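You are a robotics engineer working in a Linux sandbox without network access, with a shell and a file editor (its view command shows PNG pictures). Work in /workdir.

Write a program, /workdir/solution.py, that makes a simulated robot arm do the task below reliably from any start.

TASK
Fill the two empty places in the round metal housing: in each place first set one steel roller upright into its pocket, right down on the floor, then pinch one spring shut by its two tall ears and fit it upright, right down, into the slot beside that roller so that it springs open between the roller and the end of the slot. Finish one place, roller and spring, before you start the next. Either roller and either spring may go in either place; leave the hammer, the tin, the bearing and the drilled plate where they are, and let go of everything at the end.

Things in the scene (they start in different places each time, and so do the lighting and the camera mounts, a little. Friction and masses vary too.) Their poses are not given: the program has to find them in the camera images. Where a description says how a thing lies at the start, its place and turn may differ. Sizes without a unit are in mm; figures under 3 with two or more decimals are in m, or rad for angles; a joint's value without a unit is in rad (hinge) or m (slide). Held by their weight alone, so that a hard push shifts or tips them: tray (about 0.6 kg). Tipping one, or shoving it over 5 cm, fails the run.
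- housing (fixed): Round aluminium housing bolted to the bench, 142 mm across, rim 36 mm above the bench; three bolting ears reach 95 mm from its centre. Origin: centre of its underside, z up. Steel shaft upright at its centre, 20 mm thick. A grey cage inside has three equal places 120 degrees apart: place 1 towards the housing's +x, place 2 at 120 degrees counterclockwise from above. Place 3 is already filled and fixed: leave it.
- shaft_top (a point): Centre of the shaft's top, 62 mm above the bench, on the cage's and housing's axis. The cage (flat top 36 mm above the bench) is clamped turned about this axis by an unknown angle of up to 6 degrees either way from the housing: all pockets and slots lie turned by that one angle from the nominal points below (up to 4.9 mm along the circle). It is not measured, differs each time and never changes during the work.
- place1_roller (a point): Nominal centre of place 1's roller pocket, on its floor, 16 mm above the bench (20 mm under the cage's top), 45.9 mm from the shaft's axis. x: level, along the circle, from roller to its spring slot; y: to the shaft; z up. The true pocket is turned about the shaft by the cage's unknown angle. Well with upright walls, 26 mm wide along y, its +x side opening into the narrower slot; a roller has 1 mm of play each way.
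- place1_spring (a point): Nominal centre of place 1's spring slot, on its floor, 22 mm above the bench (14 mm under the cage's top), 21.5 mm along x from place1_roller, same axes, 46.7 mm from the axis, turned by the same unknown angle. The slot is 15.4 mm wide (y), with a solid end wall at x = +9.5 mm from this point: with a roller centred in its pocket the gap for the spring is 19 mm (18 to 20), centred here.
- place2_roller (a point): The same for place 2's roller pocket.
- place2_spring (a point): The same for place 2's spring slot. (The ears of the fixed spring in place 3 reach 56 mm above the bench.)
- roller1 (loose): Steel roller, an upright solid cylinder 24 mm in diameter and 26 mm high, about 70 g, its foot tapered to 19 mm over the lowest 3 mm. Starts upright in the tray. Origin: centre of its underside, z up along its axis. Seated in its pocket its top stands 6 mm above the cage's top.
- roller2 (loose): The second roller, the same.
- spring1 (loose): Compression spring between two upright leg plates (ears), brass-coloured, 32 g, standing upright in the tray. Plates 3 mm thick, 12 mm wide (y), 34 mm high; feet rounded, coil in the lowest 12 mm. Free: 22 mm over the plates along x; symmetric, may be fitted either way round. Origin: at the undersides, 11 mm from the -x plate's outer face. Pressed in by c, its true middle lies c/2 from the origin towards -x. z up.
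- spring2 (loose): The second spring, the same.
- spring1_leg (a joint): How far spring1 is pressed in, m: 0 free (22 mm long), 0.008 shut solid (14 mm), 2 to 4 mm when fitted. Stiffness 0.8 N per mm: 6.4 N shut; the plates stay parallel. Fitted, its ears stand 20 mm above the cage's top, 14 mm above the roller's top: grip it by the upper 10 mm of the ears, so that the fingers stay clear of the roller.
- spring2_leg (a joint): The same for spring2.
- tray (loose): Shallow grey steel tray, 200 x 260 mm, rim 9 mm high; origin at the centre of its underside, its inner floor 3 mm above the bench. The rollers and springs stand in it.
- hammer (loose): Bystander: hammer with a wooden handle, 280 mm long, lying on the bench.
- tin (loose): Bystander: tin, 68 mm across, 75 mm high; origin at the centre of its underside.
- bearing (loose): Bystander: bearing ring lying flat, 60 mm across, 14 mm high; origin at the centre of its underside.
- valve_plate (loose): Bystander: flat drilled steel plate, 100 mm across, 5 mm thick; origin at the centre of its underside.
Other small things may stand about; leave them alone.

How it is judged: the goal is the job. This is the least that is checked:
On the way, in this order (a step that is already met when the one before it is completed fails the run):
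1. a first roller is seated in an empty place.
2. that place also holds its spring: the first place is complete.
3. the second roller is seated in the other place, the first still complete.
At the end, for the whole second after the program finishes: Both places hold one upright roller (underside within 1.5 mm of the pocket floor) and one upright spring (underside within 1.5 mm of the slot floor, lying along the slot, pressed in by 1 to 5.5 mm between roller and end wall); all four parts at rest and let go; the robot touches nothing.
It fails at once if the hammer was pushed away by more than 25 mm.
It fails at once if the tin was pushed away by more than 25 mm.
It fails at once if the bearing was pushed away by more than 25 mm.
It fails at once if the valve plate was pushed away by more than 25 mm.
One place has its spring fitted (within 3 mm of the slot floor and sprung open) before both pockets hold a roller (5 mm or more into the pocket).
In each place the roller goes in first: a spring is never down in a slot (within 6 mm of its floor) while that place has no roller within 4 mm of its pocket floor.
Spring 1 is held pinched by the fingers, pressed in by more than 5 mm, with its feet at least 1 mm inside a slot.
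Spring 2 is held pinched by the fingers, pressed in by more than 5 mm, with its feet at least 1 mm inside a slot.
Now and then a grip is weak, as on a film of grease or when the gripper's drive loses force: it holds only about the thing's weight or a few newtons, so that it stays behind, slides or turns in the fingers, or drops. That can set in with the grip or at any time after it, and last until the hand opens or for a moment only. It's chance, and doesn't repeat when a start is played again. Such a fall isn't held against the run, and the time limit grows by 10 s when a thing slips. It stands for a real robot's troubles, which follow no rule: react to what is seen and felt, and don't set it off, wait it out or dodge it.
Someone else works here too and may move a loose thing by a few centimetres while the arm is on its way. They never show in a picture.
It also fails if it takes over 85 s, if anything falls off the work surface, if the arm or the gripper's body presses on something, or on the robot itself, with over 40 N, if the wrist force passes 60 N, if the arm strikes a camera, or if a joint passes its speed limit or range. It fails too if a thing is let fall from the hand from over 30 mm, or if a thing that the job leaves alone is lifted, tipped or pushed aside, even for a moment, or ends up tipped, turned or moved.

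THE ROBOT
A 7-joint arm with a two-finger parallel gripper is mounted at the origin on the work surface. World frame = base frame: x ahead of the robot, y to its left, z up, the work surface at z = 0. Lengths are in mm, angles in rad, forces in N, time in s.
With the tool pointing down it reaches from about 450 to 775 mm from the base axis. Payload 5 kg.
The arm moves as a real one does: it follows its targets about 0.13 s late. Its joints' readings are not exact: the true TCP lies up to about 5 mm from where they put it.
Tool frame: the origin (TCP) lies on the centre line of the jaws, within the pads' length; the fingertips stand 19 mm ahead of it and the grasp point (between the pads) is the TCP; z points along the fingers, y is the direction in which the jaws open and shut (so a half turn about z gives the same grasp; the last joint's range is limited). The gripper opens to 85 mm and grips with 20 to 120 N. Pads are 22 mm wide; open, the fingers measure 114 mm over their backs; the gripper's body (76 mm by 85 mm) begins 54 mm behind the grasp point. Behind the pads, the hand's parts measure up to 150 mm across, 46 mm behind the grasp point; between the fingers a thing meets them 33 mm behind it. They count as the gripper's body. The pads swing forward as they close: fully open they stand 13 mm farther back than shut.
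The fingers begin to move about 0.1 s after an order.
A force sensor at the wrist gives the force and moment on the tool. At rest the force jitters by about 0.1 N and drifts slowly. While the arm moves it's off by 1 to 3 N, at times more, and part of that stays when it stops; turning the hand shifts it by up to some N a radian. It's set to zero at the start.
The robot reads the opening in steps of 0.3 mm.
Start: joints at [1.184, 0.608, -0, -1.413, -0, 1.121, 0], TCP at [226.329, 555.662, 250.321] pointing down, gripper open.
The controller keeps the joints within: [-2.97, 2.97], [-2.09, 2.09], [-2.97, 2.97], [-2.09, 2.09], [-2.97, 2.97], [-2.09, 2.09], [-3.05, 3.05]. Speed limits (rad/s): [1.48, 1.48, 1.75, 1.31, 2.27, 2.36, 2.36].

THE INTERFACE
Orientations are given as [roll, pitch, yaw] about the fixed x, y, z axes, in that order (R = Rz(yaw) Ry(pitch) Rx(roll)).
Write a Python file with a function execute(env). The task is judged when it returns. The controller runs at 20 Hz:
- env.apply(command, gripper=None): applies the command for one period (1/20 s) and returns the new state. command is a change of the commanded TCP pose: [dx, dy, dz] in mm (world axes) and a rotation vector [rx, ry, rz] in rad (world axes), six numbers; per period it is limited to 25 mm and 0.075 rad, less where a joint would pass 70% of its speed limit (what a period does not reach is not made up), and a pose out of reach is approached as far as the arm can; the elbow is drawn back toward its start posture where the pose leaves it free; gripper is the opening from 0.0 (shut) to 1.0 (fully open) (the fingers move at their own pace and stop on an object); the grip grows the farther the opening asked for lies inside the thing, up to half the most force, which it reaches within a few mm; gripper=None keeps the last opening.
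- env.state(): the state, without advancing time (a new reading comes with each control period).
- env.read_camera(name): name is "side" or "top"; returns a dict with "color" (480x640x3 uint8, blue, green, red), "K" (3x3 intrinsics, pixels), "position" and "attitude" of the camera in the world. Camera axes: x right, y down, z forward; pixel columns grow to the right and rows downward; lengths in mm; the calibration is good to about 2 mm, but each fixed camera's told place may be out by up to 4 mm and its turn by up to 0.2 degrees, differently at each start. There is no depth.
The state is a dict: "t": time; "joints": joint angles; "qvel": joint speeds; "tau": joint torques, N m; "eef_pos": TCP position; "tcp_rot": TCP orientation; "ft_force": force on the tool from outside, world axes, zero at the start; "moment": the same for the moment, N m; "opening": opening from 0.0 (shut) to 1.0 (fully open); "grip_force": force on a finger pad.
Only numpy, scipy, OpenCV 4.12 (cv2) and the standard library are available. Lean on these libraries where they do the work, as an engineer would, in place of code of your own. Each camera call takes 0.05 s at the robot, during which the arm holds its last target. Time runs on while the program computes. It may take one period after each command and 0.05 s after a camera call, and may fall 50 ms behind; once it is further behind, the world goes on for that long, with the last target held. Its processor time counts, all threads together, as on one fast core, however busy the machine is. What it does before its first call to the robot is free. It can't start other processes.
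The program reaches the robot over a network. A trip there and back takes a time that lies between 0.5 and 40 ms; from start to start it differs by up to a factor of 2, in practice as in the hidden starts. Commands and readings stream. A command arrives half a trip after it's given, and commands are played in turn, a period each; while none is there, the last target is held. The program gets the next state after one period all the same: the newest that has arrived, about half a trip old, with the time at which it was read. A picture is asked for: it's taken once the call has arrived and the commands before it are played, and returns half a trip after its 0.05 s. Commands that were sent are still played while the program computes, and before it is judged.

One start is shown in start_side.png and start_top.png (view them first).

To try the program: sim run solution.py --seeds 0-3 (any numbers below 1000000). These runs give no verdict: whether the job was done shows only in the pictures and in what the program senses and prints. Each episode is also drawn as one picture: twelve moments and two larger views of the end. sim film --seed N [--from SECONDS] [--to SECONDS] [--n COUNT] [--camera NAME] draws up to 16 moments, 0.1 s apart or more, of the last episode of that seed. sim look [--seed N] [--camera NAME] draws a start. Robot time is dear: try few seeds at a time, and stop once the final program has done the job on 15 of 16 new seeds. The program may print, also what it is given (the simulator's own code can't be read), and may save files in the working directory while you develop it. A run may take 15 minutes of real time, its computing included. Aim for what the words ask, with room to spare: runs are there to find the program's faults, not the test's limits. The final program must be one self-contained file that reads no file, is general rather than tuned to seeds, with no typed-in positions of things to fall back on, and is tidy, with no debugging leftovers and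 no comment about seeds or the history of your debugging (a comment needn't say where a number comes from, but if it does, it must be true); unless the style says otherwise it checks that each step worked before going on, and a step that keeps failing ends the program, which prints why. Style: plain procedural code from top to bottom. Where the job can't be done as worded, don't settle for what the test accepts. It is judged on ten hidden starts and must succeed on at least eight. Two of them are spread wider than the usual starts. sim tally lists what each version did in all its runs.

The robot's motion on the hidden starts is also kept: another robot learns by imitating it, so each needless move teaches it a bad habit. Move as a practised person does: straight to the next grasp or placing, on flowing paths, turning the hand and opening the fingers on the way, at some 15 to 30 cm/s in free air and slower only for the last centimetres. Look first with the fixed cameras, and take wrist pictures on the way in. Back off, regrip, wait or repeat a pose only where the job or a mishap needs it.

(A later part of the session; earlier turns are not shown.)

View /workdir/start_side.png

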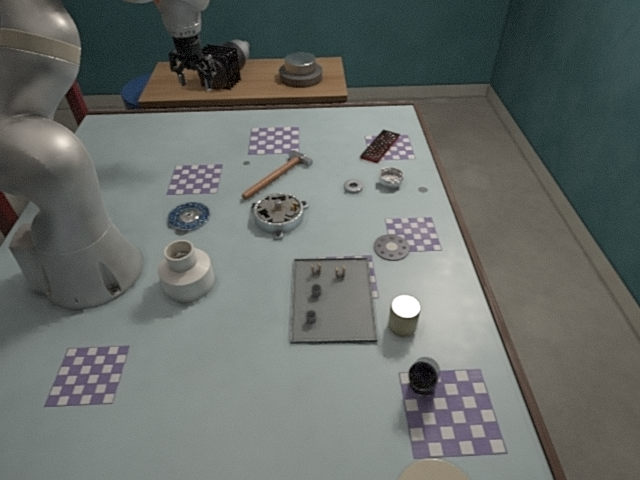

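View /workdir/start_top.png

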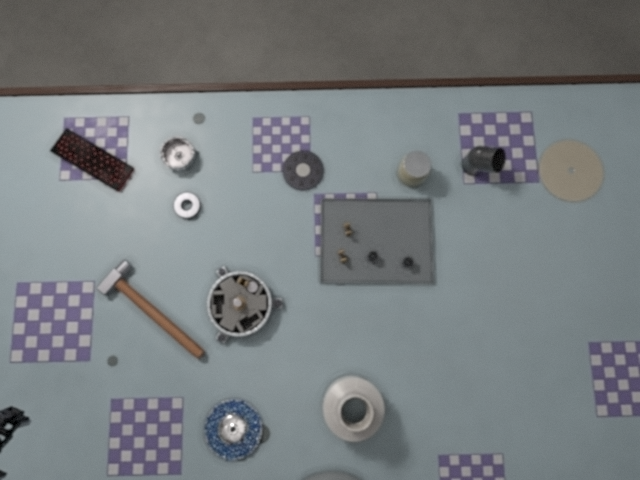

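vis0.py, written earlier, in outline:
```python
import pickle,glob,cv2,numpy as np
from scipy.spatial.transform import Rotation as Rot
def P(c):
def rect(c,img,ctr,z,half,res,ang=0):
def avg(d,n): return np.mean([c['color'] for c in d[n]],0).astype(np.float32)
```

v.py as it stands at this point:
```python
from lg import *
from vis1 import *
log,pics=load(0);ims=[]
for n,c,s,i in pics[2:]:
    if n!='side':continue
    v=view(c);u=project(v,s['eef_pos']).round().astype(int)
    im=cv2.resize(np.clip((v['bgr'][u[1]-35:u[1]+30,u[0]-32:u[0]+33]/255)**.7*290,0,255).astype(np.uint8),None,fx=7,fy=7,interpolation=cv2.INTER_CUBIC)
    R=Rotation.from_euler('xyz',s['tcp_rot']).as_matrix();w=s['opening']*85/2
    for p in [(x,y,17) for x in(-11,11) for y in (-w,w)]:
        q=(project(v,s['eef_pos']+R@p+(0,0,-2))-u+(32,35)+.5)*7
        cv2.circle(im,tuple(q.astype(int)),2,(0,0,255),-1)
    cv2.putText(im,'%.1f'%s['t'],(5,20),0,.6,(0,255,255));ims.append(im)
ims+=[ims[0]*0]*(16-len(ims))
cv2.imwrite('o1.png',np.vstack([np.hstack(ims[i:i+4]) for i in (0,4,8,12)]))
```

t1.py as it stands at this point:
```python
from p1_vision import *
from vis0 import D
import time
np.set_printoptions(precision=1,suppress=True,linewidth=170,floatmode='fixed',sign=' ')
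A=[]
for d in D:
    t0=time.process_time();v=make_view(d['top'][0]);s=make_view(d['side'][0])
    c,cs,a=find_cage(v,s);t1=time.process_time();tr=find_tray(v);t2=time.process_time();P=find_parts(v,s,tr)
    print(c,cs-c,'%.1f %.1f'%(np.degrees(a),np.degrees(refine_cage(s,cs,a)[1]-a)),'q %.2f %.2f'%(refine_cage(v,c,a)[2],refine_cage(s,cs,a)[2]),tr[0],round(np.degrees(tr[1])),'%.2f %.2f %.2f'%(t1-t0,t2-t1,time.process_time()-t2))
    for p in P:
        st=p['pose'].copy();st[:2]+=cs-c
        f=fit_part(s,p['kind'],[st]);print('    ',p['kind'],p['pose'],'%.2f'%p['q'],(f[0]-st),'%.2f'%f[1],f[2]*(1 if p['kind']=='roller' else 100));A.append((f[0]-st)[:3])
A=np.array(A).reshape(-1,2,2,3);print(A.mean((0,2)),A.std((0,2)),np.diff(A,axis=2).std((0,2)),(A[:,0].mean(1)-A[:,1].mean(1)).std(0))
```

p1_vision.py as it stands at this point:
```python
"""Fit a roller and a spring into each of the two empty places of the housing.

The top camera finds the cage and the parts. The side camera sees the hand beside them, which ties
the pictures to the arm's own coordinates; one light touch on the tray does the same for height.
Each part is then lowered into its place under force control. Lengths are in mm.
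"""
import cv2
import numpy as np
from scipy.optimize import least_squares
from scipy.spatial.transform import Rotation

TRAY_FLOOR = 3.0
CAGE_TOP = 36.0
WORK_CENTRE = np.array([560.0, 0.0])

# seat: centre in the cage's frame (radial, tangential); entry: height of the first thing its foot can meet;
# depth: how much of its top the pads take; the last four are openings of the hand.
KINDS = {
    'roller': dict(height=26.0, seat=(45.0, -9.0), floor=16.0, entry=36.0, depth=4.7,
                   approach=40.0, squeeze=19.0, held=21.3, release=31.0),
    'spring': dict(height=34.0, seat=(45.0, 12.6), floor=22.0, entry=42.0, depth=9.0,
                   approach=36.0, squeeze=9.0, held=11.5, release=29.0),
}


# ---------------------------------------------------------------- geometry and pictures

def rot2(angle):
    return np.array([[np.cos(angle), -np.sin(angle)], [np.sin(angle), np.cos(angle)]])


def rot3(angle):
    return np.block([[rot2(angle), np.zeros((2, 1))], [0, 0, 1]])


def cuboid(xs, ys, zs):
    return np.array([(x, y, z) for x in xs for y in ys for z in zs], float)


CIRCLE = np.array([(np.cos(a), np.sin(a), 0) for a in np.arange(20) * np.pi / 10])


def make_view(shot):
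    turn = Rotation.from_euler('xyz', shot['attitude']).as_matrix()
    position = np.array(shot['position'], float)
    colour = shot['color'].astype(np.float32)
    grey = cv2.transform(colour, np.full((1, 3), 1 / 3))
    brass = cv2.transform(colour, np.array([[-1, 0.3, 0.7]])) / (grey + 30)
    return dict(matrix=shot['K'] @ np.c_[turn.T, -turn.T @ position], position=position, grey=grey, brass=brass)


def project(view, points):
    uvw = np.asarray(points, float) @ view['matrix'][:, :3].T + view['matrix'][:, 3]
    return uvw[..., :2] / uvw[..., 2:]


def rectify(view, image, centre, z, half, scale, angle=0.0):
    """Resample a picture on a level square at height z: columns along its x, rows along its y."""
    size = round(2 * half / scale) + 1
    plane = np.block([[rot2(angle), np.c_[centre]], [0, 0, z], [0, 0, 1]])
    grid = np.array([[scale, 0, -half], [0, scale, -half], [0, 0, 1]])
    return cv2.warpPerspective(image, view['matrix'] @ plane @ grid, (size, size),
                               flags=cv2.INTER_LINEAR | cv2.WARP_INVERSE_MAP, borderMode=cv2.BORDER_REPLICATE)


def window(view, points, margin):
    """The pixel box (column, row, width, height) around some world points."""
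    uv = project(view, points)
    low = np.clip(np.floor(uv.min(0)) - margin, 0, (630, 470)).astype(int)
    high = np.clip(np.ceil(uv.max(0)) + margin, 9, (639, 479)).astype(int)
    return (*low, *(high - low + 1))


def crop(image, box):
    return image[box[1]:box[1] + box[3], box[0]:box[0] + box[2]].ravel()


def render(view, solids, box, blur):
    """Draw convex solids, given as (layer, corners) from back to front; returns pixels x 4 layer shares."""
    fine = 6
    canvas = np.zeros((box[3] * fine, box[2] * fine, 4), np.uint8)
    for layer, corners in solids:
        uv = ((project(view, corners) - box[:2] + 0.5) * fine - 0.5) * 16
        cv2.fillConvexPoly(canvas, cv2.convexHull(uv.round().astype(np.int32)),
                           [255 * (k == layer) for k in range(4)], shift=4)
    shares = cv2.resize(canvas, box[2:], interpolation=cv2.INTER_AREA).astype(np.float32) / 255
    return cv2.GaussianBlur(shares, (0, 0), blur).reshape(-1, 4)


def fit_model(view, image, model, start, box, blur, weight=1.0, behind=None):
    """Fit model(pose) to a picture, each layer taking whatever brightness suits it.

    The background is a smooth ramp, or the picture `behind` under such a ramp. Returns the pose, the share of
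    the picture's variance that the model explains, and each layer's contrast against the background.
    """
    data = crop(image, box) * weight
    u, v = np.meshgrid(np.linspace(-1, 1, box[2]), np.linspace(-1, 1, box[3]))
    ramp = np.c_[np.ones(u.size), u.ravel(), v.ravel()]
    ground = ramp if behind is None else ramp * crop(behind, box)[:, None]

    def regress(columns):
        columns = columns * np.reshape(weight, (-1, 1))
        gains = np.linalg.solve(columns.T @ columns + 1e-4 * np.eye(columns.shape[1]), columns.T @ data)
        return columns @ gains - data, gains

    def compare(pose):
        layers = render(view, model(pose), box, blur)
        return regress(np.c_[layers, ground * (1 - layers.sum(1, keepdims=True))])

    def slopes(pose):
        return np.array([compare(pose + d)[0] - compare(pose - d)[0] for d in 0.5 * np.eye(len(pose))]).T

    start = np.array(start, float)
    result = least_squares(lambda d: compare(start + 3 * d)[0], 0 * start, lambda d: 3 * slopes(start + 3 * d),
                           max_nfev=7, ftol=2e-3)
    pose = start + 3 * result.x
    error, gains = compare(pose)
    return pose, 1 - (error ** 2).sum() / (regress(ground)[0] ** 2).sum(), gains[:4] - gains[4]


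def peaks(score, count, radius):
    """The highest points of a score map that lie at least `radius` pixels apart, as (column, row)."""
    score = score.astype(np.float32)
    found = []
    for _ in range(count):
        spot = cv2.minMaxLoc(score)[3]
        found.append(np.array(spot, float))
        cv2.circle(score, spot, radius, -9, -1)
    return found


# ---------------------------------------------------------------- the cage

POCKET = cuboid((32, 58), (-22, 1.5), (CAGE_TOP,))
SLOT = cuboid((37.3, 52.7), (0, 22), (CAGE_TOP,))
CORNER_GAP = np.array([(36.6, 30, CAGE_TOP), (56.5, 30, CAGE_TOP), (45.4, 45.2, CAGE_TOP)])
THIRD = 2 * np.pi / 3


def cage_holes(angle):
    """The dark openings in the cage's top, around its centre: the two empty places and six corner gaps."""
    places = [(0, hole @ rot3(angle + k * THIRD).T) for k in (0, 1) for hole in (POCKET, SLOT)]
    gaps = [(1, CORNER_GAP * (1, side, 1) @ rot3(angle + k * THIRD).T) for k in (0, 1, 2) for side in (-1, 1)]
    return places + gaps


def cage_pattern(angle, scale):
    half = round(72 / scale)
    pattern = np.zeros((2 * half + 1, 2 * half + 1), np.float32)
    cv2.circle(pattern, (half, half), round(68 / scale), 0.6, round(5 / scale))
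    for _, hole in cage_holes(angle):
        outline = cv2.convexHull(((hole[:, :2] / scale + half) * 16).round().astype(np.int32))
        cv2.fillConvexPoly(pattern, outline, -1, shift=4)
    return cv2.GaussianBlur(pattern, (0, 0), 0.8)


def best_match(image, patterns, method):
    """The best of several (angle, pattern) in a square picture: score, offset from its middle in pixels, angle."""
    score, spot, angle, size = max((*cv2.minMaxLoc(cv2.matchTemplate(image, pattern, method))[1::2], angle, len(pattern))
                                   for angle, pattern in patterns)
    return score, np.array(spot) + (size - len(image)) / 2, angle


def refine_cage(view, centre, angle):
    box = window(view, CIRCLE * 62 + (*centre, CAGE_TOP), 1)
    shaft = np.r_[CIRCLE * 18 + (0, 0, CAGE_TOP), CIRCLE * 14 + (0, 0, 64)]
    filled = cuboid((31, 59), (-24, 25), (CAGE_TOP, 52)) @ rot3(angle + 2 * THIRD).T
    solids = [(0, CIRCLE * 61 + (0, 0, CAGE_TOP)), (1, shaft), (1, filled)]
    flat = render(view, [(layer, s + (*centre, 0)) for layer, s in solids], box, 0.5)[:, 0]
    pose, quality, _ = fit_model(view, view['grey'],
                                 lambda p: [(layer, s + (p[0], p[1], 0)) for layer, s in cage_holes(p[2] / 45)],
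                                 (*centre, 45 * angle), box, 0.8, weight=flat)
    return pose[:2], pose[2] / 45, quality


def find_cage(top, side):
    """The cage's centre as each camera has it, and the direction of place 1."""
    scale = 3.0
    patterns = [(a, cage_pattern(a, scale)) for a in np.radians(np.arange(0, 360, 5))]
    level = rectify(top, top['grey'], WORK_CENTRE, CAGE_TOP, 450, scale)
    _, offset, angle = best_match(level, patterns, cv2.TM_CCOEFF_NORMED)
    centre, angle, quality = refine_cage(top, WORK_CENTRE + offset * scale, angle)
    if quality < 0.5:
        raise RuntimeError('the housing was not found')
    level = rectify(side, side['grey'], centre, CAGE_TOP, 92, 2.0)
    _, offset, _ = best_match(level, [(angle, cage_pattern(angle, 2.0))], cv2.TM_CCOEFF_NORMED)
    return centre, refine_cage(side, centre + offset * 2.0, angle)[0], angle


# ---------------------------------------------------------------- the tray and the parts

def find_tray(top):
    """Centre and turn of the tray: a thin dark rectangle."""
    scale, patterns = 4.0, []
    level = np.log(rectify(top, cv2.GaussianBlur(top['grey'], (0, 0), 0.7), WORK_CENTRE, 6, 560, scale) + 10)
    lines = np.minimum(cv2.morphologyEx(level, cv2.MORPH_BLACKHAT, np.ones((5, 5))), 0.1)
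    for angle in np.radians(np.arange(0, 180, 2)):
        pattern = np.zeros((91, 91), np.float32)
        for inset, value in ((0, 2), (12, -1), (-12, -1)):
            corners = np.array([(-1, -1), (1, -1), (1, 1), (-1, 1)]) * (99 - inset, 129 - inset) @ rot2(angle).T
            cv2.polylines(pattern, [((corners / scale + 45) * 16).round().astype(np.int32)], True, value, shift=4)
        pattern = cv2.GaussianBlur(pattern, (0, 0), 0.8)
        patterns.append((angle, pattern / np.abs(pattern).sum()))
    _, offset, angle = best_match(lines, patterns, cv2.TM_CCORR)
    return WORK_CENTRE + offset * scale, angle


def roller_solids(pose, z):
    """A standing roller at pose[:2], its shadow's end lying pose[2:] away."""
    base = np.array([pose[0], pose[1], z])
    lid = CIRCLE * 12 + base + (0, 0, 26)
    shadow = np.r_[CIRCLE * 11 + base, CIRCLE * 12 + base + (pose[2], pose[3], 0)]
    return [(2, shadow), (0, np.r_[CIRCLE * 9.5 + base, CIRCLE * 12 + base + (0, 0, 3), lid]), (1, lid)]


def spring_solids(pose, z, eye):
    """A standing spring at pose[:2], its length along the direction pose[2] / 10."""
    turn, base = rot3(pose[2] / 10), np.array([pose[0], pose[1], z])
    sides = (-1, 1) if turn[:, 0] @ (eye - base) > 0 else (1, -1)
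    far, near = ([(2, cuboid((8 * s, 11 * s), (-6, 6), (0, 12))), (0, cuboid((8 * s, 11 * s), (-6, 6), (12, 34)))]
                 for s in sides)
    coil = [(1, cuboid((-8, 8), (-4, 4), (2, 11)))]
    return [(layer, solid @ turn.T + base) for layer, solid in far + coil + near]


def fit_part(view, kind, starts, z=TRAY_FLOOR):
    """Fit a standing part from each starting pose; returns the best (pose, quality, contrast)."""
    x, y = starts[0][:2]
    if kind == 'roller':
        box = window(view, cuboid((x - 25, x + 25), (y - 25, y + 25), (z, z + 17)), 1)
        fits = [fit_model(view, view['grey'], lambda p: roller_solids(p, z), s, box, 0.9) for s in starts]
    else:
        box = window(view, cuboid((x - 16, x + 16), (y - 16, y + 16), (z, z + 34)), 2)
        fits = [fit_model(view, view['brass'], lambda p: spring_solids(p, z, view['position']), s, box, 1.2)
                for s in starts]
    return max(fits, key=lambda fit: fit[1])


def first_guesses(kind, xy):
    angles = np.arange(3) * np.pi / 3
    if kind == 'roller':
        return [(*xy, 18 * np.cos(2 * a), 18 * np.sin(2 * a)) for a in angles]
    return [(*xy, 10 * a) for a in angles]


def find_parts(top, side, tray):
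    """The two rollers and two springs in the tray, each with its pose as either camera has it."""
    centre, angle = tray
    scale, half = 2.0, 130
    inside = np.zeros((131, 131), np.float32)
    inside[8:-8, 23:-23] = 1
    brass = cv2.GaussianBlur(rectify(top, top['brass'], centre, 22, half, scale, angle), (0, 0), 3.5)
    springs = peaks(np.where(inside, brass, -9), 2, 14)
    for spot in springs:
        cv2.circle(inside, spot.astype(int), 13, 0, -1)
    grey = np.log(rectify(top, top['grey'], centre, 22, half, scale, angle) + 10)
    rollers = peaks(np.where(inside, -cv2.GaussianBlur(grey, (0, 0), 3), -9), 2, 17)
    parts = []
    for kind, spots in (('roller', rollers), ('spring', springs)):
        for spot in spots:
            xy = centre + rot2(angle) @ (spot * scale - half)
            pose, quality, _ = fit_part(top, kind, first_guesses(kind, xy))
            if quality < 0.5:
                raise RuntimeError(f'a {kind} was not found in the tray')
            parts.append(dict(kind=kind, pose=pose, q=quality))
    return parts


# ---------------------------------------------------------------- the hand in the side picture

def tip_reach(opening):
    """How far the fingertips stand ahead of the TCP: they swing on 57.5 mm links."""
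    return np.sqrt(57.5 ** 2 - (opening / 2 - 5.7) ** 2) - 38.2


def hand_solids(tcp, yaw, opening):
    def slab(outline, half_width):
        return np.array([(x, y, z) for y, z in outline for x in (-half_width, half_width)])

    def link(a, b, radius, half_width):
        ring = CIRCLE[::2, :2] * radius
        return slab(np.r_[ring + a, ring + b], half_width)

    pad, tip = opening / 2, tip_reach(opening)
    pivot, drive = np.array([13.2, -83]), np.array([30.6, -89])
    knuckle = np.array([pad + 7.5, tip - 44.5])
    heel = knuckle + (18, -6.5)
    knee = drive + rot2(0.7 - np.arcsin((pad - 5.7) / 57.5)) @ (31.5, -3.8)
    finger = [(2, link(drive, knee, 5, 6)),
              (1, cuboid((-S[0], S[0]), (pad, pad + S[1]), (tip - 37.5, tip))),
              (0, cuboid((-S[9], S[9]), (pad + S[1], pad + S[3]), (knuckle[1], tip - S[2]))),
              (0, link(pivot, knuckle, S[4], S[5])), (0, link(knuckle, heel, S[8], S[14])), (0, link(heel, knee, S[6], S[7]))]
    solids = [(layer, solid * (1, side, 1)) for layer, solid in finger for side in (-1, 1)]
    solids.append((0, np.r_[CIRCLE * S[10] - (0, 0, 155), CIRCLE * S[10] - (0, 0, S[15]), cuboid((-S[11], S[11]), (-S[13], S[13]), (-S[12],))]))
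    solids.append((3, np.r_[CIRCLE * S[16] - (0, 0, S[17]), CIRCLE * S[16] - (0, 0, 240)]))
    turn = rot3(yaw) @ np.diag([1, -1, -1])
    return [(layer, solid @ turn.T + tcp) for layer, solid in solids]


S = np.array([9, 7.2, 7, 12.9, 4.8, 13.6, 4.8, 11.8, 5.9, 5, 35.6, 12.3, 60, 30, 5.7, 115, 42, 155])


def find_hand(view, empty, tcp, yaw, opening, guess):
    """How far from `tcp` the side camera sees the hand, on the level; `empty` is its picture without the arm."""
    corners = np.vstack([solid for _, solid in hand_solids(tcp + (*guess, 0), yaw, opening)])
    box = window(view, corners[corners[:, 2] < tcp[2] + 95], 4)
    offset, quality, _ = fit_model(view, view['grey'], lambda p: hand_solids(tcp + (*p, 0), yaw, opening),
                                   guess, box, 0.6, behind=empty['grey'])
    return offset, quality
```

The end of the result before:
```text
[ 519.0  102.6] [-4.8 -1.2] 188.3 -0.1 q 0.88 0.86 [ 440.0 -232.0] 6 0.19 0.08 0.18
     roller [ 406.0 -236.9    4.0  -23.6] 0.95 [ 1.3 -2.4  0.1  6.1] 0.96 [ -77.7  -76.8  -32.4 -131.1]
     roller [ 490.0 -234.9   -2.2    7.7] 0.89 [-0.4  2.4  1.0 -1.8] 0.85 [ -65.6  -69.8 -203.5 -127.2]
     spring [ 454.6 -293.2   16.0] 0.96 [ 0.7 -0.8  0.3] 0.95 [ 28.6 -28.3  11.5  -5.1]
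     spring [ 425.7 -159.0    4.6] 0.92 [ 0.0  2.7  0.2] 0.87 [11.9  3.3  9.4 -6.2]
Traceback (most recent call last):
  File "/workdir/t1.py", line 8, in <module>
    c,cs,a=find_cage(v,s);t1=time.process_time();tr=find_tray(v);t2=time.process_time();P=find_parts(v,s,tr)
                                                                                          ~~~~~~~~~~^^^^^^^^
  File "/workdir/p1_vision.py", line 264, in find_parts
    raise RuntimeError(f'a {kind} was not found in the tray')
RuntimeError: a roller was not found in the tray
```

```bash
cd /workdir; cat > v.py <<'E'
from p1_vision import *
from vis0 import D
ims=[]
for d in D[:4]:
    top=make_view(d['top'][0]);c,a=find_tray(top);print(c,np.degrees(a))
    level = np.log(rectify(top, cv2.GaussianBlur(top['grey'], (0, 0), 0.7), WORK_CENTRE, 6, 560, 4) + 10)
    lines = np.minimum(cv2.morphologyEx(level, cv2.MORPH_BLACKHAT, np.ones((5, 5))), 0.1)
    im=cv2.cvtColor((lines*2550).astype(np.uint8),cv2.COLOR_GRAY2BGR)
    k=np.array([(-1, -1), (1, -1), (1, 1), (-1, 1)]) * (99, 129) @ rot2(a).T+c
    cv2.polylines(im,[((k-WORK_CENTRE)/4+140).round().astype(np.int32)],True,(0,0,255));ims.append(cv2.resize(im,None,fx=3,fy=3,interpolation=0))
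cv2.imwrite('o1.png',np.vstack([np.hstack(ims[:2]),np.hstack(ims[2:])]))
E
python3 v.py
```

View /workdir/o1.png

```text
[ 440. -232.] 6.000000000000001
[548. 244.] 134.0
[ 552. -164.] 176.0
[ 584. -200.] 170.0
```

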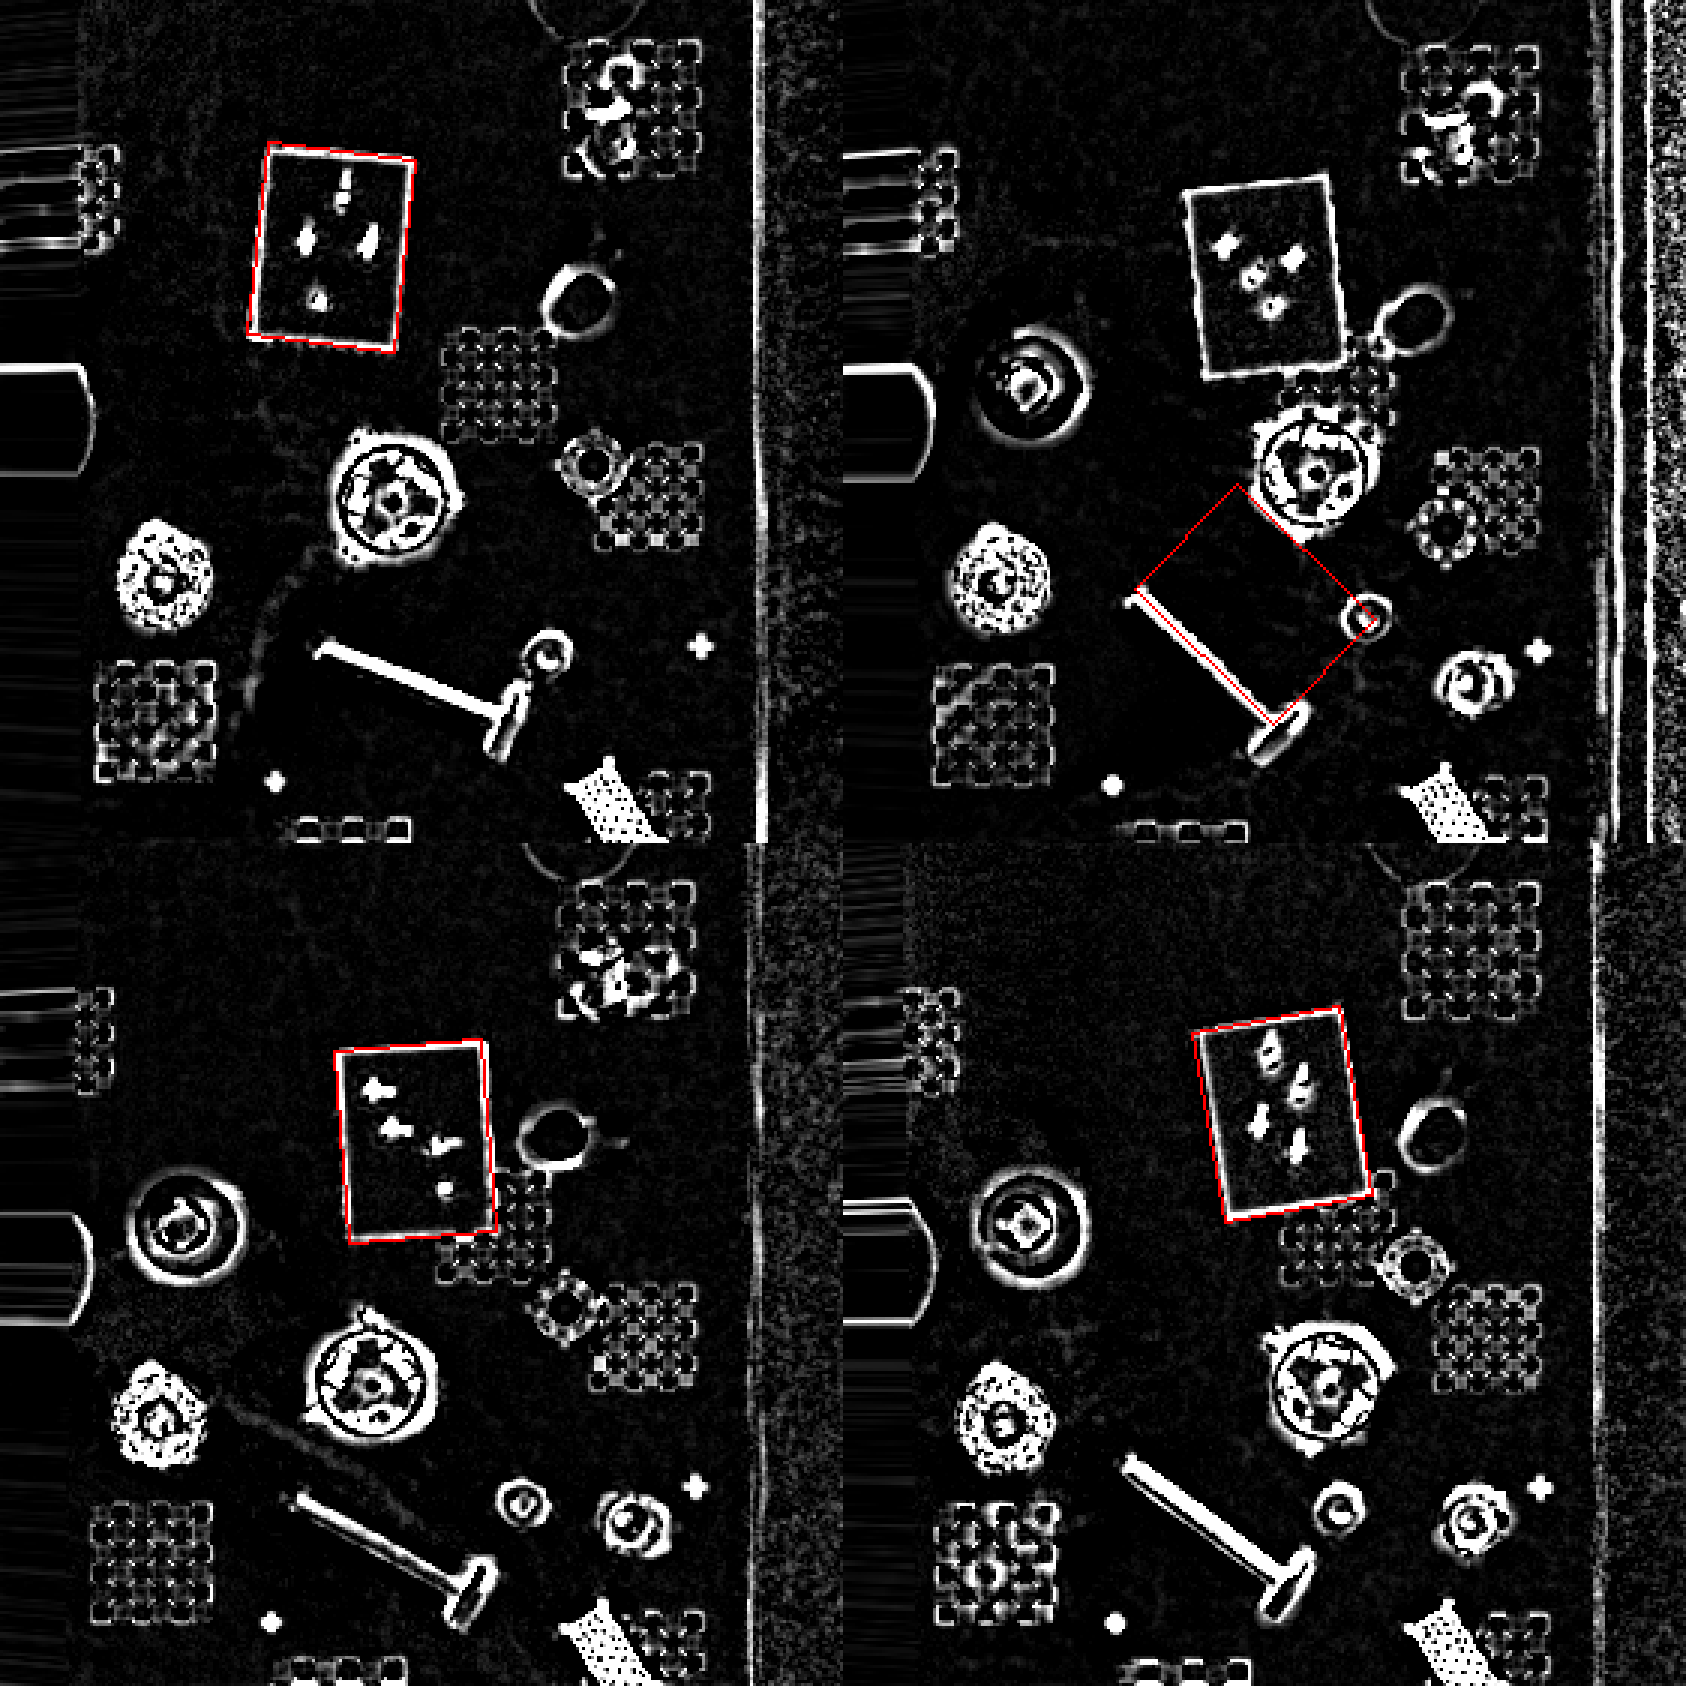

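```bash
cd /workdir; python3 - <<'E'
s=open('p1_vision.py').read()
s=s.replace("(99 - inset, 129 - inset)","(96 - inset, 126 - inset)").replace("((0, 2), (12, -1), (-12, -1))","((0, 2), (14, -1), (-14, -1))")
s=s.replace('''    angles = np.arange(3) * np.pi / 3
    if kind == 'roller':
        return [(*xy, 18 * np.cos(2 * a), 18 * np.sin(2 * a)) for a in angles]
    return [(*xy, 10 * a) for a in angles]
''','''    if kind == 'roller':
        return [(*(xy - 2 * way), *(20 * way)) for way in CIRCLE[::4, :2]]
    return [(*xy, 10 * angle) for angle in np.radians([0, 60, 120])]
''')
open('p1_vision.py','w').write(s)
E
OMP_NUM_THREADS=1 python3 t1.py
```

```text
[ 519.0  102.6] [-4.8 -1.2] 188.3 -0.1 q 0.88 0.86 [ 440.0 -232.0] 6 0.19 0.09 0.24
     roller [ 406.0 -236.9    4.5  -24.1] 0.95 [ 1.3 -2.4 -0.2  6.7] 0.96 [ -77.7  -76.8  -32.4 -131.1]
     roller [ 488.1 -229.4    6.9  -22.5] 0.96 [ 1.2 -2.7 -0.2  4.2] 0.96 [ -73.0  -74.0  -39.8 -132.2]
     spring [ 454.6 -293.2   16.0] 0.96 [ 0.7 -0.8  0.3] 0.95 [ 28.6 -28.3  11.5  -5.1]
     spring [ 425.7 -159.0    4.6] 0.92 [ 0.0  2.7  0.2] 0.87 [11.9  3.3  9.4 -6.2]
[ 620.4   67.3] [  4.0 -10.7] 159.9 -0.3 q 0.90 0.82 [ 564.0 -192.0] 174 0.16 0.09 0.25
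     roller [ 505.4 -230.6   10.7  -10.8] 0.92 [ 1.6 -3.9  1.0  3.6] 0.85 [ -51.0  -40.1  -12.0 -100.2]
     roller [ 597.3 -215.3  -19.5    0.0] 0.92 [-0.3 -1.6  5.7 -1.1] 0.84 [-45.6 -22.7  -6.3 -92.4]
     spring [ 546.7 -192.2   23.1] 0.95 [-1.2  0.4 -0.6] 0.92 [26.6  3.1 12.5 -2.8]
     spring [ 573.0 -153.1   25.3] 0.92 [ 0.0  1.5 -0.9] 0.91 [24.7 10.3 14.8 -2.7]
[ 490.4  154.1] [-0.8  0.1] 204.6 0.2 q 0.88 0.80 [ 552.0 -164.0] 176 0.17 0.09 0.24
     roller [ 518.0 -178.4   17.5   -1.4] 0.98 [ 2.4 -2.8 -0.9  1.5] 0.87 [ -47.6  -54.4  -38.1 -127.7]
     roller [ 494.4 -229.9   17.8   -1.9] 0.98 [ 2.3 -3.0 -0.9  2.7] 0.89 [ -44.5  -55.3  -46.5 -128.0]
     spring [ 575.7 -158.3   24.5] 0.94 [ 0.5  0.1 -0.4] 0.92 [20.8  7.7 12.1 -3.7]
     spring [ 591.0 -100.9   14.6] 0.92 [-0.1  0.9 -0.1] 0.95 [25.3 -3.3 14.2 -3.3]
[ 637.9  161.1] [-0.2  2.6] 277.0 0.1 q 0.88 0.85 [ 588.0 -200.0] 170 0.16 0.09 0.22
     roller [ 600.7 -148.3    5.9  -20.9] 0.96 [ 1.8 -4.6 -0.9  5.5] 0.96 [ -71.0  -67.6  -56.4 -125.3]
     roller [ 551.4 -181.3    5.5  -20.8] 0.97 [ 2.2 -5.1 -0.9  4.0] 0.97 [ -77.6  -75.6  -55.4 -132.6]
     spring [ 567.9 -273.0   14.0] 0.92 [-0.5 -2.6 -0.2] 0.97 [31.9  0.9 14.0 -3.6]
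     spring [ 606.2 -227.7   17.8] 0.93 [-0.1 -1.7 -0.4] 0.96 [32.2  3.0 11.3 -3.2]
[ 557.3    4.4] [ 0.7 -1.4] 25.1 -0.1 q 0.87 0.86 [ 508.0 -272.0] 162 0.16 0.10 0.24
     roller [ 528.8 -282.9  -14.0  -22.8] 0.97 [ 0.7 -0.4  1.2  5.4] 0.94 [ -59.5  -64.4  -37.8 -111.1]
     roller [ 446.4 -314.7  -15.5  -21.5] 0.96 [ 0.6  0.0  2.3  4.5] 0.94 [ -58.1  -65.0  -34.4 -109.8]
     spring [ 532.3 -364.4   26.8] 0.95 [-0.5  7.3 -0.5] 0.94 [22.4  6.0 19.4 -4.2]
     spring [ 492.3 -212.8    7.5] 0.84 [ 0.4  7.1 -1.1] 0.92 [19.8  7.2 12.0 -4.0]
[ 504.2  177.4] [-1.7  1.2] 207.3 0.1 q 0.88 0.82 [ 492.0 -140.0] 22 0.16 0.09 0.23
     roller [ 527.9 -146.7   -4.7  -22.8] 0.97 [ 1.4 -1.9  1.5  5.5] 0.97 [ -77.2  -80.0  -54.7 -136.1]
     roller [484.2 -64.0  -6.3 -21.4] 0.96 [ 1.1 -1.5  1.2  1.9] 0.92 [ -73.6  -71.1  -47.7 -132.0]
     spring [ 461.0 -194.8   -7.3] 0.95 [ 0.5  1.5 -0.6] 0.93 [25.5 12.8 10.0 -6.1]
     spring [ 443.6 -136.2   -4.5] 0.93 [ 0.5  2.1 -0.3] 0.82 [19.2  8.1 10.4 -6.7]
[ 534.7   84.6] [-1.4  2.5] 264.6 0.6 q 0.88 0.84 [ 504.0 -224.0] 160 0.16 0.09 0.24
     roller [ 518.6 -308.4  -18.2  -10.4] 0.97 [ 0.8 -2.7 -0.4  1.2] 0.87 [ -52.4  -63.4  -33.1 -112.1]
     roller [ 519.6 -248.0  -18.6   -9.8] 0.96 [ 1.0 -2.8  0.1  1.2] 0.95 [ -57.6  -63.6  -39.2 -115.0]
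     spring [ 523.5 -143.8   -2.3] 0.94 [-1.3  3.6 -1.7] 0.91 [20.0  8.3 17.7 -2.8]
     spring [ 468.3 -193.9   -0.6] 0.91 [-0.6  4.0 -0.7] 0.91 [17.1  4.7 13.7 -3.1]
[ 492.4  147.8] [ 3.8  3.1] 312.5 -0.0 q 0.89 0.78 [ 604.0 -152.0] 178 0.17 0.09 0.23
     roller [ 593.8 -162.7   19.0   -5.9] 0.93 [-0.5 -1.1  5.0  0.6] 0.90 [-42.4 -42.7 -34.6 -94.4]
     roller [ 635.1 -197.7   18.9   -6.3] 0.81 [-1.9 -0.8  2.6  2.9] 0.70 [-31.0 -35.3 -31.9 -91.1]
     spring [615.2 -64.9   6.8] 0.92 [-2.7  4.8  2.1] 0.89 [31.2  7.8 36.8 -3.3]
     spring [ 541.7 -159.5   15.1] 0.93 [-2.2 -0.5  0.2] 0.92 [30.6 -3.9  6.8 -3.9]
[ 581.9   74.3] [-2.1 -5.2] 101.6 0.1 q 0.87 0.74 [ 476.0 -244.0] 0 0.17 0.09 0.24
     roller [ 434.0 -254.3   10.6    8.6] 0.97 [ 1.6  0.0  0.3  1.7] 0.91 [ -34.1  -44.7  -56.9 -133.8]
     roller [ 457.2 -163.2   12.3   12.0] 0.96 [ 1.3 -0.6 -1.5 -0.9] 0.85 [ -32.0  -35.0  -44.1 -129.8]
     spring [ 478.2 -334.1   -4.3] 0.93 [ 1.4  4.6 -0.2] 0.94 [21.3  7.1 13.2 -4.5]
     spring [ 534.2 -290.1   -0.1] 0.88 [ 0.2  5.7  2.1] 0.82 [21.5  4.6 20.9 -4.9]
[ 633.2  135.3] [-9.3  1.0] 104.4 0.4 q 0.87 0.79 [ 432.0 -324.0] 178 0.15 0.09 0.24
     roller [ 407.6 -245.3    4.1  -22.1] 0.97 [ 2.4 -2.7  1.2  0.9] 0.95 [ -83.8  -87.2  -52.5 -158.4]
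     roller [ 448.3 -335.6    5.0  -24.6] 0.96 [ 3.1 -3.7  0.1  7.1] 0.92 [ -67.1  -68.3  -44.2 -134.5]
     spring [ 384.5 -334.3   19.7] 0.96 [ 3.9 -0.7  0.2] 0.95 [25.4 19.8  9.8 -5.7]
     spring [ 475.2 -287.8   26.9] 0.93 [ 1.9  1.8 -0.2] 0.95 [15.8  2.9  8.1 -6.1]
[[ 1.2 -2.2  0.8]
 [ 0.0  2.1 -0.2]] [[ 1.1  1.4  1.9]
 [ 1.4  2.8  0.9]] [[ 0.7  0.9  1.8]
 [ 1.0  2.2  1.0]] [ 0.7  1.5  1.7]
```

```bash
cd /workdir; cat > v.py <<'E'
from p1_vision import *
from vis0 import D,avg
for n in ('top','side'):
  R=[]
  for d in D:
    v=make_view(d[n][0]);b=avg(d,n);out=[]
    L=cv2.GaussianBlur(b@np.float32([.114,.587,.299]),(0,0),1.2);C=cv2.GaussianBlur(b[...,0]*.7+b[...,2]*.3-b[...,1],(0,0),.7)
    gy,gx=np.gradient(L)
    for p in ((430,610,0),(200,370,0),(810,130,0)):
        u=project(v,p).round().astype(int);r=14 if n=='top' else 7
        sl=(slice(u[1]-r,u[1]+r),slice(u[0]-r,u[0]+r))
        A=np.c_[L[sl].ravel(),gx[sl].ravel(),gy[sl].ravel(),np.ones(4*r*r)]
        c,res=np.linalg.lstsq(A,C[sl].ravel())[:2];out+=[-c[1]/c[0],-c[2]/c[0],1-res[0]/C[sl].var()/len(A)]
    R.append(out)
  print(n,np.median(R,0).round(2),np.std(R,0).round(2))
E
python3 v.py
```

```text
top [ 0.06 -0.05  0.97  0.05 -0.12  0.93  0.07 -0.12  0.77] [0.08 0.11 0.04 0.11 0.16 0.1  1.08 0.49 0.25]
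side [ 0.05  0.06  0.97 -0.01  0.04  0.92  0.04  0.1   0.8 ] [0.12 0.08 0.08 0.11 0.04 0.1  0.18 0.5  0.13]
```

```bash
cd /workdir; cat > p2_motion.py <<'E'


# ---------------------------------------------------------------- moving the arm

PERIOD = 0.05
CARRY_HEIGHT = 78.0     # of a carried part's foot
HOVER_HEIGHT = 85.0     # of the fingertips, for the last look at a part
WRIST_RANGE = 2.8
SENSOR_LEVER = 0.235    # m from the force sensor to a held part's foot


def step(arm, target, opening=None):
    """Command the pose (x, y, z, yaw) for one period."""
    change = target - arm['target']
    arm['target'] = np.array(target, float)
    arm['state'] = arm['env'].apply([*change[:3], 0, 0, change[3]], gripper=None if opening is None else opening / 85)
    return arm['state']


def hold(arm, periods, opening=None):
    for _ in range(periods):
        step(arm, arm['target'], opening)


def opening_of(arm):
    return 85 * arm['state']['opening']


def look(arm, camera):
    return make_view(arm['env'].read_camera(camera))


def stroke(distance, speed, ramp):
    """A stroke with smooth ends: its duration, and its share done as a function of time."""
    cruise = max(abs(distance) / speed, ramp)

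    def run_up(t):
        rising = np.clip(t, 0, ramp)
        return rising / 2 - ramp / (2 * np.pi) * np.sin(np.pi * rising / ramp) + max(t - ramp, 0)

    return cruise + ramp, lambda t: (run_up(t) - run_up(t - cruise)) / cruise


def path(start, goal, height):
    """Poses of one flowing move: up to `height`, round the base, and down, the three strokes overlapping."""
    polar = [np.array([np.hypot(p[0], p[1]), np.arctan2(p[1], p[0]), p[3]]) for p in (start, goal)]
    change = polar[1] - polar[0]
    length = max(np.hypot(change[0], change[1] * max(polar[0][0], polar[1][0])), 220 * abs(change[2] - change[1]),
                 220 * abs(change[2]))
    rise = max(height - start[2], 0)
    fall = start[2] + rise - goal[2]
    up_time, up = stroke(rise, 220, 0.3)
    over_time, over = stroke(length, 280, 0.5 if length > 30 else 0.25)
    down_time, down = stroke(fall, 200, 0.3)
    over_start = 0.4 * up_time if rise > 15 else 0.0
    down_start = max(over_start + over_time - 0.42, up_time * (rise > 0))
    if start[2] > height + 50:
        down_start, down_time, down = 0.0, over_time, over
    for t in np.arange(PERIOD, max(over_start + over_time, down_start + down_time) + PERIOD, PERIOD):
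        radius, bearing, yaw = polar[0] + change * over(t - over_start)
        yield np.array([radius * np.cos(bearing), radius * np.sin(bearing),
                        start[2] + rise * up(t) - fall * down(t - down_start), yaw])


def line(start, goal, speed=170):
    duration, share = stroke(max(np.linalg.norm((goal - start)[:3]), 170 * abs(goal[3] - start[3])), speed,
                             0.28 if np.linalg.norm(goal - start) > 12 else 0.15)
    for t in np.arange(PERIOD, duration + PERIOD, PERIOD):
        yield start + (goal - start) * share(t)


def move(arm, goal, speed=170):
    for pose in line(arm['target'], np.array(goal, float), speed):
        step(arm, pose)


def descend(arm, z, speed=8.0):
    """Go down slowly to z; on contact, take the pressure off and return the height at which it began."""
    recent = [arm['state']['ft_force'][2]]
    for _ in range(2):
        recent.append(step(arm, arm['target'])['ft_force'][2])
    while arm['target'][2] > z:
        state = step(arm, np.r_[arm['target'][:2], max(arm['target'][2] - speed * PERIOD, z), arm['target'][3]])
        if state['ft_force'][2] - np.median(recent[-6:]) > 3.5:
            contact = state['eef_pos'][2] + 0.1
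            step(arm, np.r_[arm['target'][:2], contact + 0.7, arm['target'][3]])
            return contact
        recent.append(state['ft_force'][2])
    return None


def nearest_yaw(yaw, near, spots):
    """The equivalent of a grasp's yaw that lies nearest to `near` and keeps the wrist in range at all spots."""
    options = yaw + np.pi * np.arange(-6, 7)
    strain = np.max([np.abs(options - np.arctan2(xy[1], xy[0])) for xy in spots], axis=0)
    return options[np.argmin(np.abs(options - near) + 100 * (strain > WRIST_RANGE))]


def jaw_axis(yaw):
    return np.array([np.sin(yaw), -np.cos(yaw)])


# ---------------------------------------------------------------- picking

def clearance(scene, part, yaw):
    """Room between the open fingers and the other loose parts."""
    reach = KINDS[part['kind']]['approach'] / 2
    room = 50.0
    for other in scene['parts']:
        if other is not part:
            across, along = np.abs(rot2(-yaw) @ (other['pose'][:2] - part['pose'][:2]))
            room = min(room, np.hypot(max(across - 11, 0), max(along - reach - 14, 0)) - 12.5)
    return room


def grasp_yaw(arm, scene, part, seat):
    xy = part['pose'][:2]
    if part['kind'] == 'spring':
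        return nearest_yaw(part['pose'][2] / 10 + np.pi / 2, arm['target'][3], [xy])
    sight = xy - scene['side']['position'][:2]
    centre, angle = scene['tray']
    options = []
    for yaw in np.radians(np.arange(0, 180, 5)):
        yaw = nearest_yaw(yaw, arm['target'][3], [xy, seat])
        facing = abs(jaw_axis(yaw) @ sight) / np.linalg.norm(sight)
        overhang = np.max(np.abs(rot2(-angle) @ (xy - centre)) + np.abs(rot2(-angle) @ jaw_axis(yaw)) * 65 - (100, 130))
        cost = (max(12 - clearance(scene, part, yaw), 0) + 0.2 * max(overhang, 0) + abs(yaw - arm['target'][3])
                + (6 * facing ** 2 if scene['lift'] is None else 0))
        options.append((cost, yaw))
    return min(options)[1]


def sight_hand(arm, scene, view, guess):
    state = arm['env'].state()
    tcp = state['eef_pos'] - (0, 0, scene['lift'] or 0)
    offset, quality = find_hand(view, scene['side'], tcp, arm['target'][3], opening_of(arm), guess)
    print('  hand', offset, quality)
    return offset


def pick(arm, scene, part, seat):
    kind = KINDS[part['kind']]
    yaw = grasp_yaw(arm, scene, part, seat)
    xy = part['pose'][:2] + scene['tray_shift']
    tips = tip_reach(kind['approach']) + (scene['lift'] or 0)
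    hover = np.r_[xy, HOVER_HEIGHT + tips, yaw]
    for k, pose in enumerate(path(arm['target'], hover, hover[2])):
        step(arm, pose, kind['approach'] if k > 6 else None)
    if scene['lift'] is None:
        hold(arm, 2)
        scene['hand'] = sight_hand(arm, scene, look(arm, 'side'), scene['stereo'] - scene['tray_shift'])
        xy = part['pose'][:2] + scene['stereo'] - scene['hand']
        move(arm, (*xy, TRAY_FLOOR + tips + 6, yaw), 120)
        contact = descend(arm, TRAY_FLOOR + tips - 8)
        if contact is None:
            raise RuntimeError('the tray was not felt')
        scene['lift'] = contact - TRAY_FLOOR - tips
        print('  lift', scene['lift'], 'clear', clearance(scene, part, yaw))
        scene['hand'] = sight_hand(arm, scene, look(arm, 'side'), scene['hand'])
        scene['tray_shift'] = scene['stereo'] - scene['hand']
        xy = part['pose'][:2] + scene['tray_shift']
        z = TRAY_FLOOR + kind['height'] - kind['depth'] + tip_reach(kind['held']) + scene['lift']
        move(arm, (*xy, z, yaw))
    else:
        look(arm, 'side')
        z = TRAY_FLOOR + kind['height'] - kind['depth'] + tip_reach(kind['held']) + scene['lift']
        move(arm, (*xy, z + kind['depth'] + 0.5, yaw))
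        if descend(arm, z, 14) is not None:
            raise RuntimeError('hit')
    look(arm, 'side'); look(arm, 'top')
    for opening in np.linspace(kind['approach'], kind['squeeze'], 7)[1:]:
        step(arm, arm['target'], opening)
    hold(arm, 4)
    print('  %.1f grip' % arm['state']['t'], part['kind'], arm['target'], opening_of(arm), arm['state']['grip_force'])
    return z - TRAY_FLOOR


# ---------------------------------------------------------------- placing

def side_force(moment):
    """The level force on a held part's foot, read from the wrist moment."""
    return np.array([-moment[1], moment[0]]) / SENSOR_LEVER


def lower(arm, kind, drop):
    """Lower the held part, giving way sideways to whatever guides it, until it goes no farther."""
    hold(arm, 2)
    forces, moments = [arm['state']['ft_force']], [arm['state']['moment']]
    feet = []
    while True:
        state, target = arm['state'], arm['target'].copy()
        foot = state['eef_pos'][2] - drop
        force = state['ft_force'] - np.mean(forces[-6:], axis=0)
        moment = state['moment'] - np.mean(moments[:6], axis=0)
        side = side_force(moment)
        if np.linalg.norm(side) < 0.3 and force[2] < 1.2 and foot > kind['floor'] + 2:
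            forces.append(state['ft_force'])
            moments.append(state['moment'])
        feet.append(foot)
        if force[2] > 2.5 and foot < kind['floor'] + 1.2:
            target[2] = state['eef_pos'][2] - 0.05
            step(arm, target)
            return foot, force, moment
        if len(feet) > 12 and feet[-12] - foot < 0.25 or foot < kind['floor'] - 2.5:
            return foot, force, moment
        if np.linalg.norm(side) > 0.4:
            target[:2] += side * min(0.1, 0.25 / np.linalg.norm(side))
        if force[2] > 2.5:
            target[2] = state['eef_pos'][2] - 0.15
        else:
            free = kind['floor'] + 3 < foot < CAGE_TOP - 2.5 or foot > kind['entry'] + 3
            target[2] -= (16 if free else 8) * PERIOD
        step(arm, target)
        probe_hook(arm, kind, foot)


def probe_hook(arm, kind, foot):
    pass


def place(arm, scene, part, drop, angle):
    kind = KINDS[part['kind']]
    seat = scene['cage'] + rot2(angle) @ kind['seat']
    first = scene['cage_hand'] is None
    xy = seat - (scene['hand'] if first else scene['cage_hand'])
    yaw = arm['target'][3] if part['kind'] == 'roller' else nearest_yaw(angle, arm['target'][3], [seat])
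    for pose in path(arm['target'], np.r_[xy, drop + kind['entry'] + 4, yaw], drop + CARRY_HEIGHT):
        step(arm, pose)
    hold(arm, 2)
    seen = sight_hand(arm, scene, look(arm, 'side'), scene['hand'])
    if first:
        scene['cage_hand'] = seen
        move(arm, (*(seat - seen), *arm['target'][2:]))
    arm['angle'] = angle
    aim = arm['target'][:2].copy()
    foot, force, moment = lower(arm, kind, drop)
    print('  %.1f placed' % arm['state']['t'], foot - kind['floor'], force, rot2(-angle) @ (arm['target'][:2] - aim), opening_of(arm))
    if foot > kind['floor'] + 2:
        raise RuntimeError('stuck')
    for opening in np.linspace(opening_of(arm), kind['release'], 5)[1:]:
        step(arm, arm['target'], opening)
    hold(arm, 3)


def survey(arm):
    top, side = look(arm, 'top'), look(arm, 'side')
    top_cage, side_cage, angle = find_cage(top, side)
    tray = find_tray(top)
    parts = find_parts(top, side, tray)
    for part in parts:
        start = part['pose'].copy()
        start[:2] += side_cage - top_cage
        part['side_pose'] = fit_part(side, part['kind'], [start])[0]
    stereo = np.mean([part['side_pose'][:2] - part['pose'][:2] for part in parts], axis=0)
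    return dict(top=top, side=side, cage=side_cage, angle=angle, tray=tray, parts=parts, stereo=stereo,
                tray_shift=stereo / 2, lift=None, hand=None, cage_hand=None)


def execute(env):
    np.set_printoptions(precision=2, suppress=True)
    state = env.state()
    arm = dict(env=env, state=state, target=np.r_[state['eef_pos'], state['tcp_rot'][2]])
    scene = survey(arm)
    for angle in (scene['angle'], scene['angle'] + THIRD):
        for name in KINDS:
            seat = scene['cage'] + rot2(angle) @ KINDS[name]['seat']
            part = min((p for p in scene['parts'] if p['kind'] == name), key=lambda p: np.linalg.norm(p['pose'][:2] - seat))
            drop = pick(arm, scene, part, seat)
            scene['parts'] = [p for p in scene['parts'] if p is not part]
            place(arm, scene, part, drop, angle)
    move(arm, arm['target'] + (0, 0, 70, 0))
    hold(arm, 3)
    look(arm, 'side')
E
cat > probe.py <<'E'
def probe_hook(arm, kind, foot):
    if foot > 29 or arm.get('probed') == (arm['angle'], kind['floor']): return
    arm['probed'] = (arm['angle'], kind['floor'])
    hold(arm, 5); home = arm['target'].copy(); m0 = arm['state']['moment']; c = []
    for ax in ([0, 1] if kind['floor'] == 16 else [0]):
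        d = rot2(arm['angle'])[:, ax]; ends = []
        for s in (1, -1):
            for i in range(40):
                st = step(arm, arm['target'] + np.r_[d * s * .2, 0, 0])
                if -s * side_force(st['moment'] - m0) @ d > 0.8: break
            ends.append((st['eef_pos'][:2] - home[:2]) @ d)
            step(arm, arm['target'] - np.r_[d * s * 1.0, 0, 0]); hold(arm, 3)
        move(arm, np.r_[arm['target'][:2] + d * (np.mean(ends) - (arm['target'][:2] - home[:2]) @ d), home[2:]]); hold(arm, 2)
        c.append(ends[0] - ends[1])
    print('  PROBE', kind['floor'], arm['target'][0], arm['target'][1], arm['target'][3], arm['angle'], np.array(c))
E
cat p1_vision.py p2_motion.py probe.py rec.py > dev.py; sim run dev.py --seeds 0-1
```

```text
seed 0: ran (57.62 s, 0.49 s of it while the program computed)
  peaks (forces smoothed over 0.04 s; joint_speed as a share of its limit): {'wrist_N': 31.71, 'joint_speed': 0.49}
  printed:
      hand [-2.83 -2.45] 0.9022851606376887
      lift 2.171244768650979 clear 36.92862647867899
      hand [-3.53 -1.85] 0.8595677741714515
      7.8 grip roller [ 487.65 -229.65   45.56    1.05] 20.101405152224824 50.821798872202635
      hand [-1.68 -1.72] 0.8518394349758072
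      PROBE 16.0 470.6628135209096 105.26710961655485 1.0471975511965976 3.286995086136081 [2.32 2.64]
      16.7 placed -0.022383170825541754 [-1.49 -0.21 13.46] [-0.58  0.31] 20.101405152224824
      21.3 grip spring [ 425.23 -159.28   49.47    2.03] 10.346311475409834 57.4435418844223
      hand [-2.47  6.97] 0.8358395627788071
      PROBE 22.0 472.46039551418306 84.00963949772495 0.14540243254628793 3.286995086136081 [3.77]
      29.6 placed 0.36042920433835235 [-0.91  0.13  7.64] [ 0.72 -0.  ] 10.346311475409834
      33.9 grip roller [ 405.6  -237.15   45.56    0.17] 20.101405152224824 49.414159250445664
      hand [-2.24  4.26] 0.7816034900095818
      PROBE 16.0 537.4042592702957 63.26184890017979 0.17453292519943295 5.381390188529276 [2.41 2.76]
      42.8 placed 0.5363980757033318 [-2.36 -0.09 17.26] [-0.4   1.18] 20.101405152224824
      47.5 grip spring [ 454.18 -293.45   49.47    0.03] 10.346311475409834 58.018006682395935
      hand [-1.83 -2.7 ] 0.8647187695343155
      PROBE 22.0 553.2326136355155 76.16676826762216 -0.9017951186503099 5.381390188529276 [3.76]
      55.0 placed 0.38850585836214435 [-1.33 -0.12  9.14] [-0.7  0. ] 10.346311475409834
    log 2 406976
seed 1: ran (61.68 s, 0.51 s of it while the program computed)
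  peaks (forces smoothed over 0.04 s; joint_speed as a share of its limit): {'wrist_N': 20.21, 'joint_speed': 0.5}
  printed:
      hand [-1.2 -7. ] 0.8000603135255554
      lift 2.9044642157286447 clear 13.41350387585787
      hand [-1.66 -4.99] 0.7146037876687512
      7.7 grip roller [ 602.99 -221.94   46.29    1.83] 20.101405152224824 50.012068088399246
      hand [ 0.3  -6.23] 0.8653961404801103
      PROBE 16.0 580.3162684866912 84.76553964335454 1.8325957145940461 2.7916078129809754 [7.91 7.92]
      22.5 placed -1.7022079937208545 [-1.42 -0.21  8.34] [3.5 3.5] 18.91896955503513
      26.8 grip spring [ 578.76 -159.79   50.2     0.96] 10.346311475409834 56.895904541015625
      hand [ 0.97 -3.38] 0.8314019855076196
      PROBE 22.0 576.3477804322231 66.9432210981944 -0.34998484060881774 2.7916078129809754 [3.78]
      34.6 placed 0.3609244222137278 [-0.54 -0.15  5.85] [1.12 0.  ] 10.050702576112412
      38.9 grip roller [ 511.11 -237.31   46.29   -0.17] 20.101405152224824 48.7205023644492
      hand [0.34 4.82] 0.6564506766123945
      PROBE 16.0 623.7695016577987 17.96676675793065 -0.17453292519943275 4.886002915374171 [2.24 2.74]
      47.3 placed 0.5130958598256328 [-2.06 -0.76 13.4 ] [-0.72  1.01] 20.101405152224824
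      51.7 grip spring [ 552.41 -198.9    50.2     0.74] 10.346311475409834 57.22987174987793
      hand [-0.02 -6.11] 0.8374481560886756
      PROBE 22.0 644.3274432457741 19.953598102580003 1.7444102617843775 4.886002915374171 [3.79]
      59.0 placed 0.49087062207135546 [-2.22 -0.3  11.97] [ 0.88 -0.  ] 10.050702576112412
    log 1 391944
seed 0 drawn, picture: /workdir/pics/film_13_0.png
seed 1 drawn, picture: /workdir/pics/film_13_1.png
2 run
```

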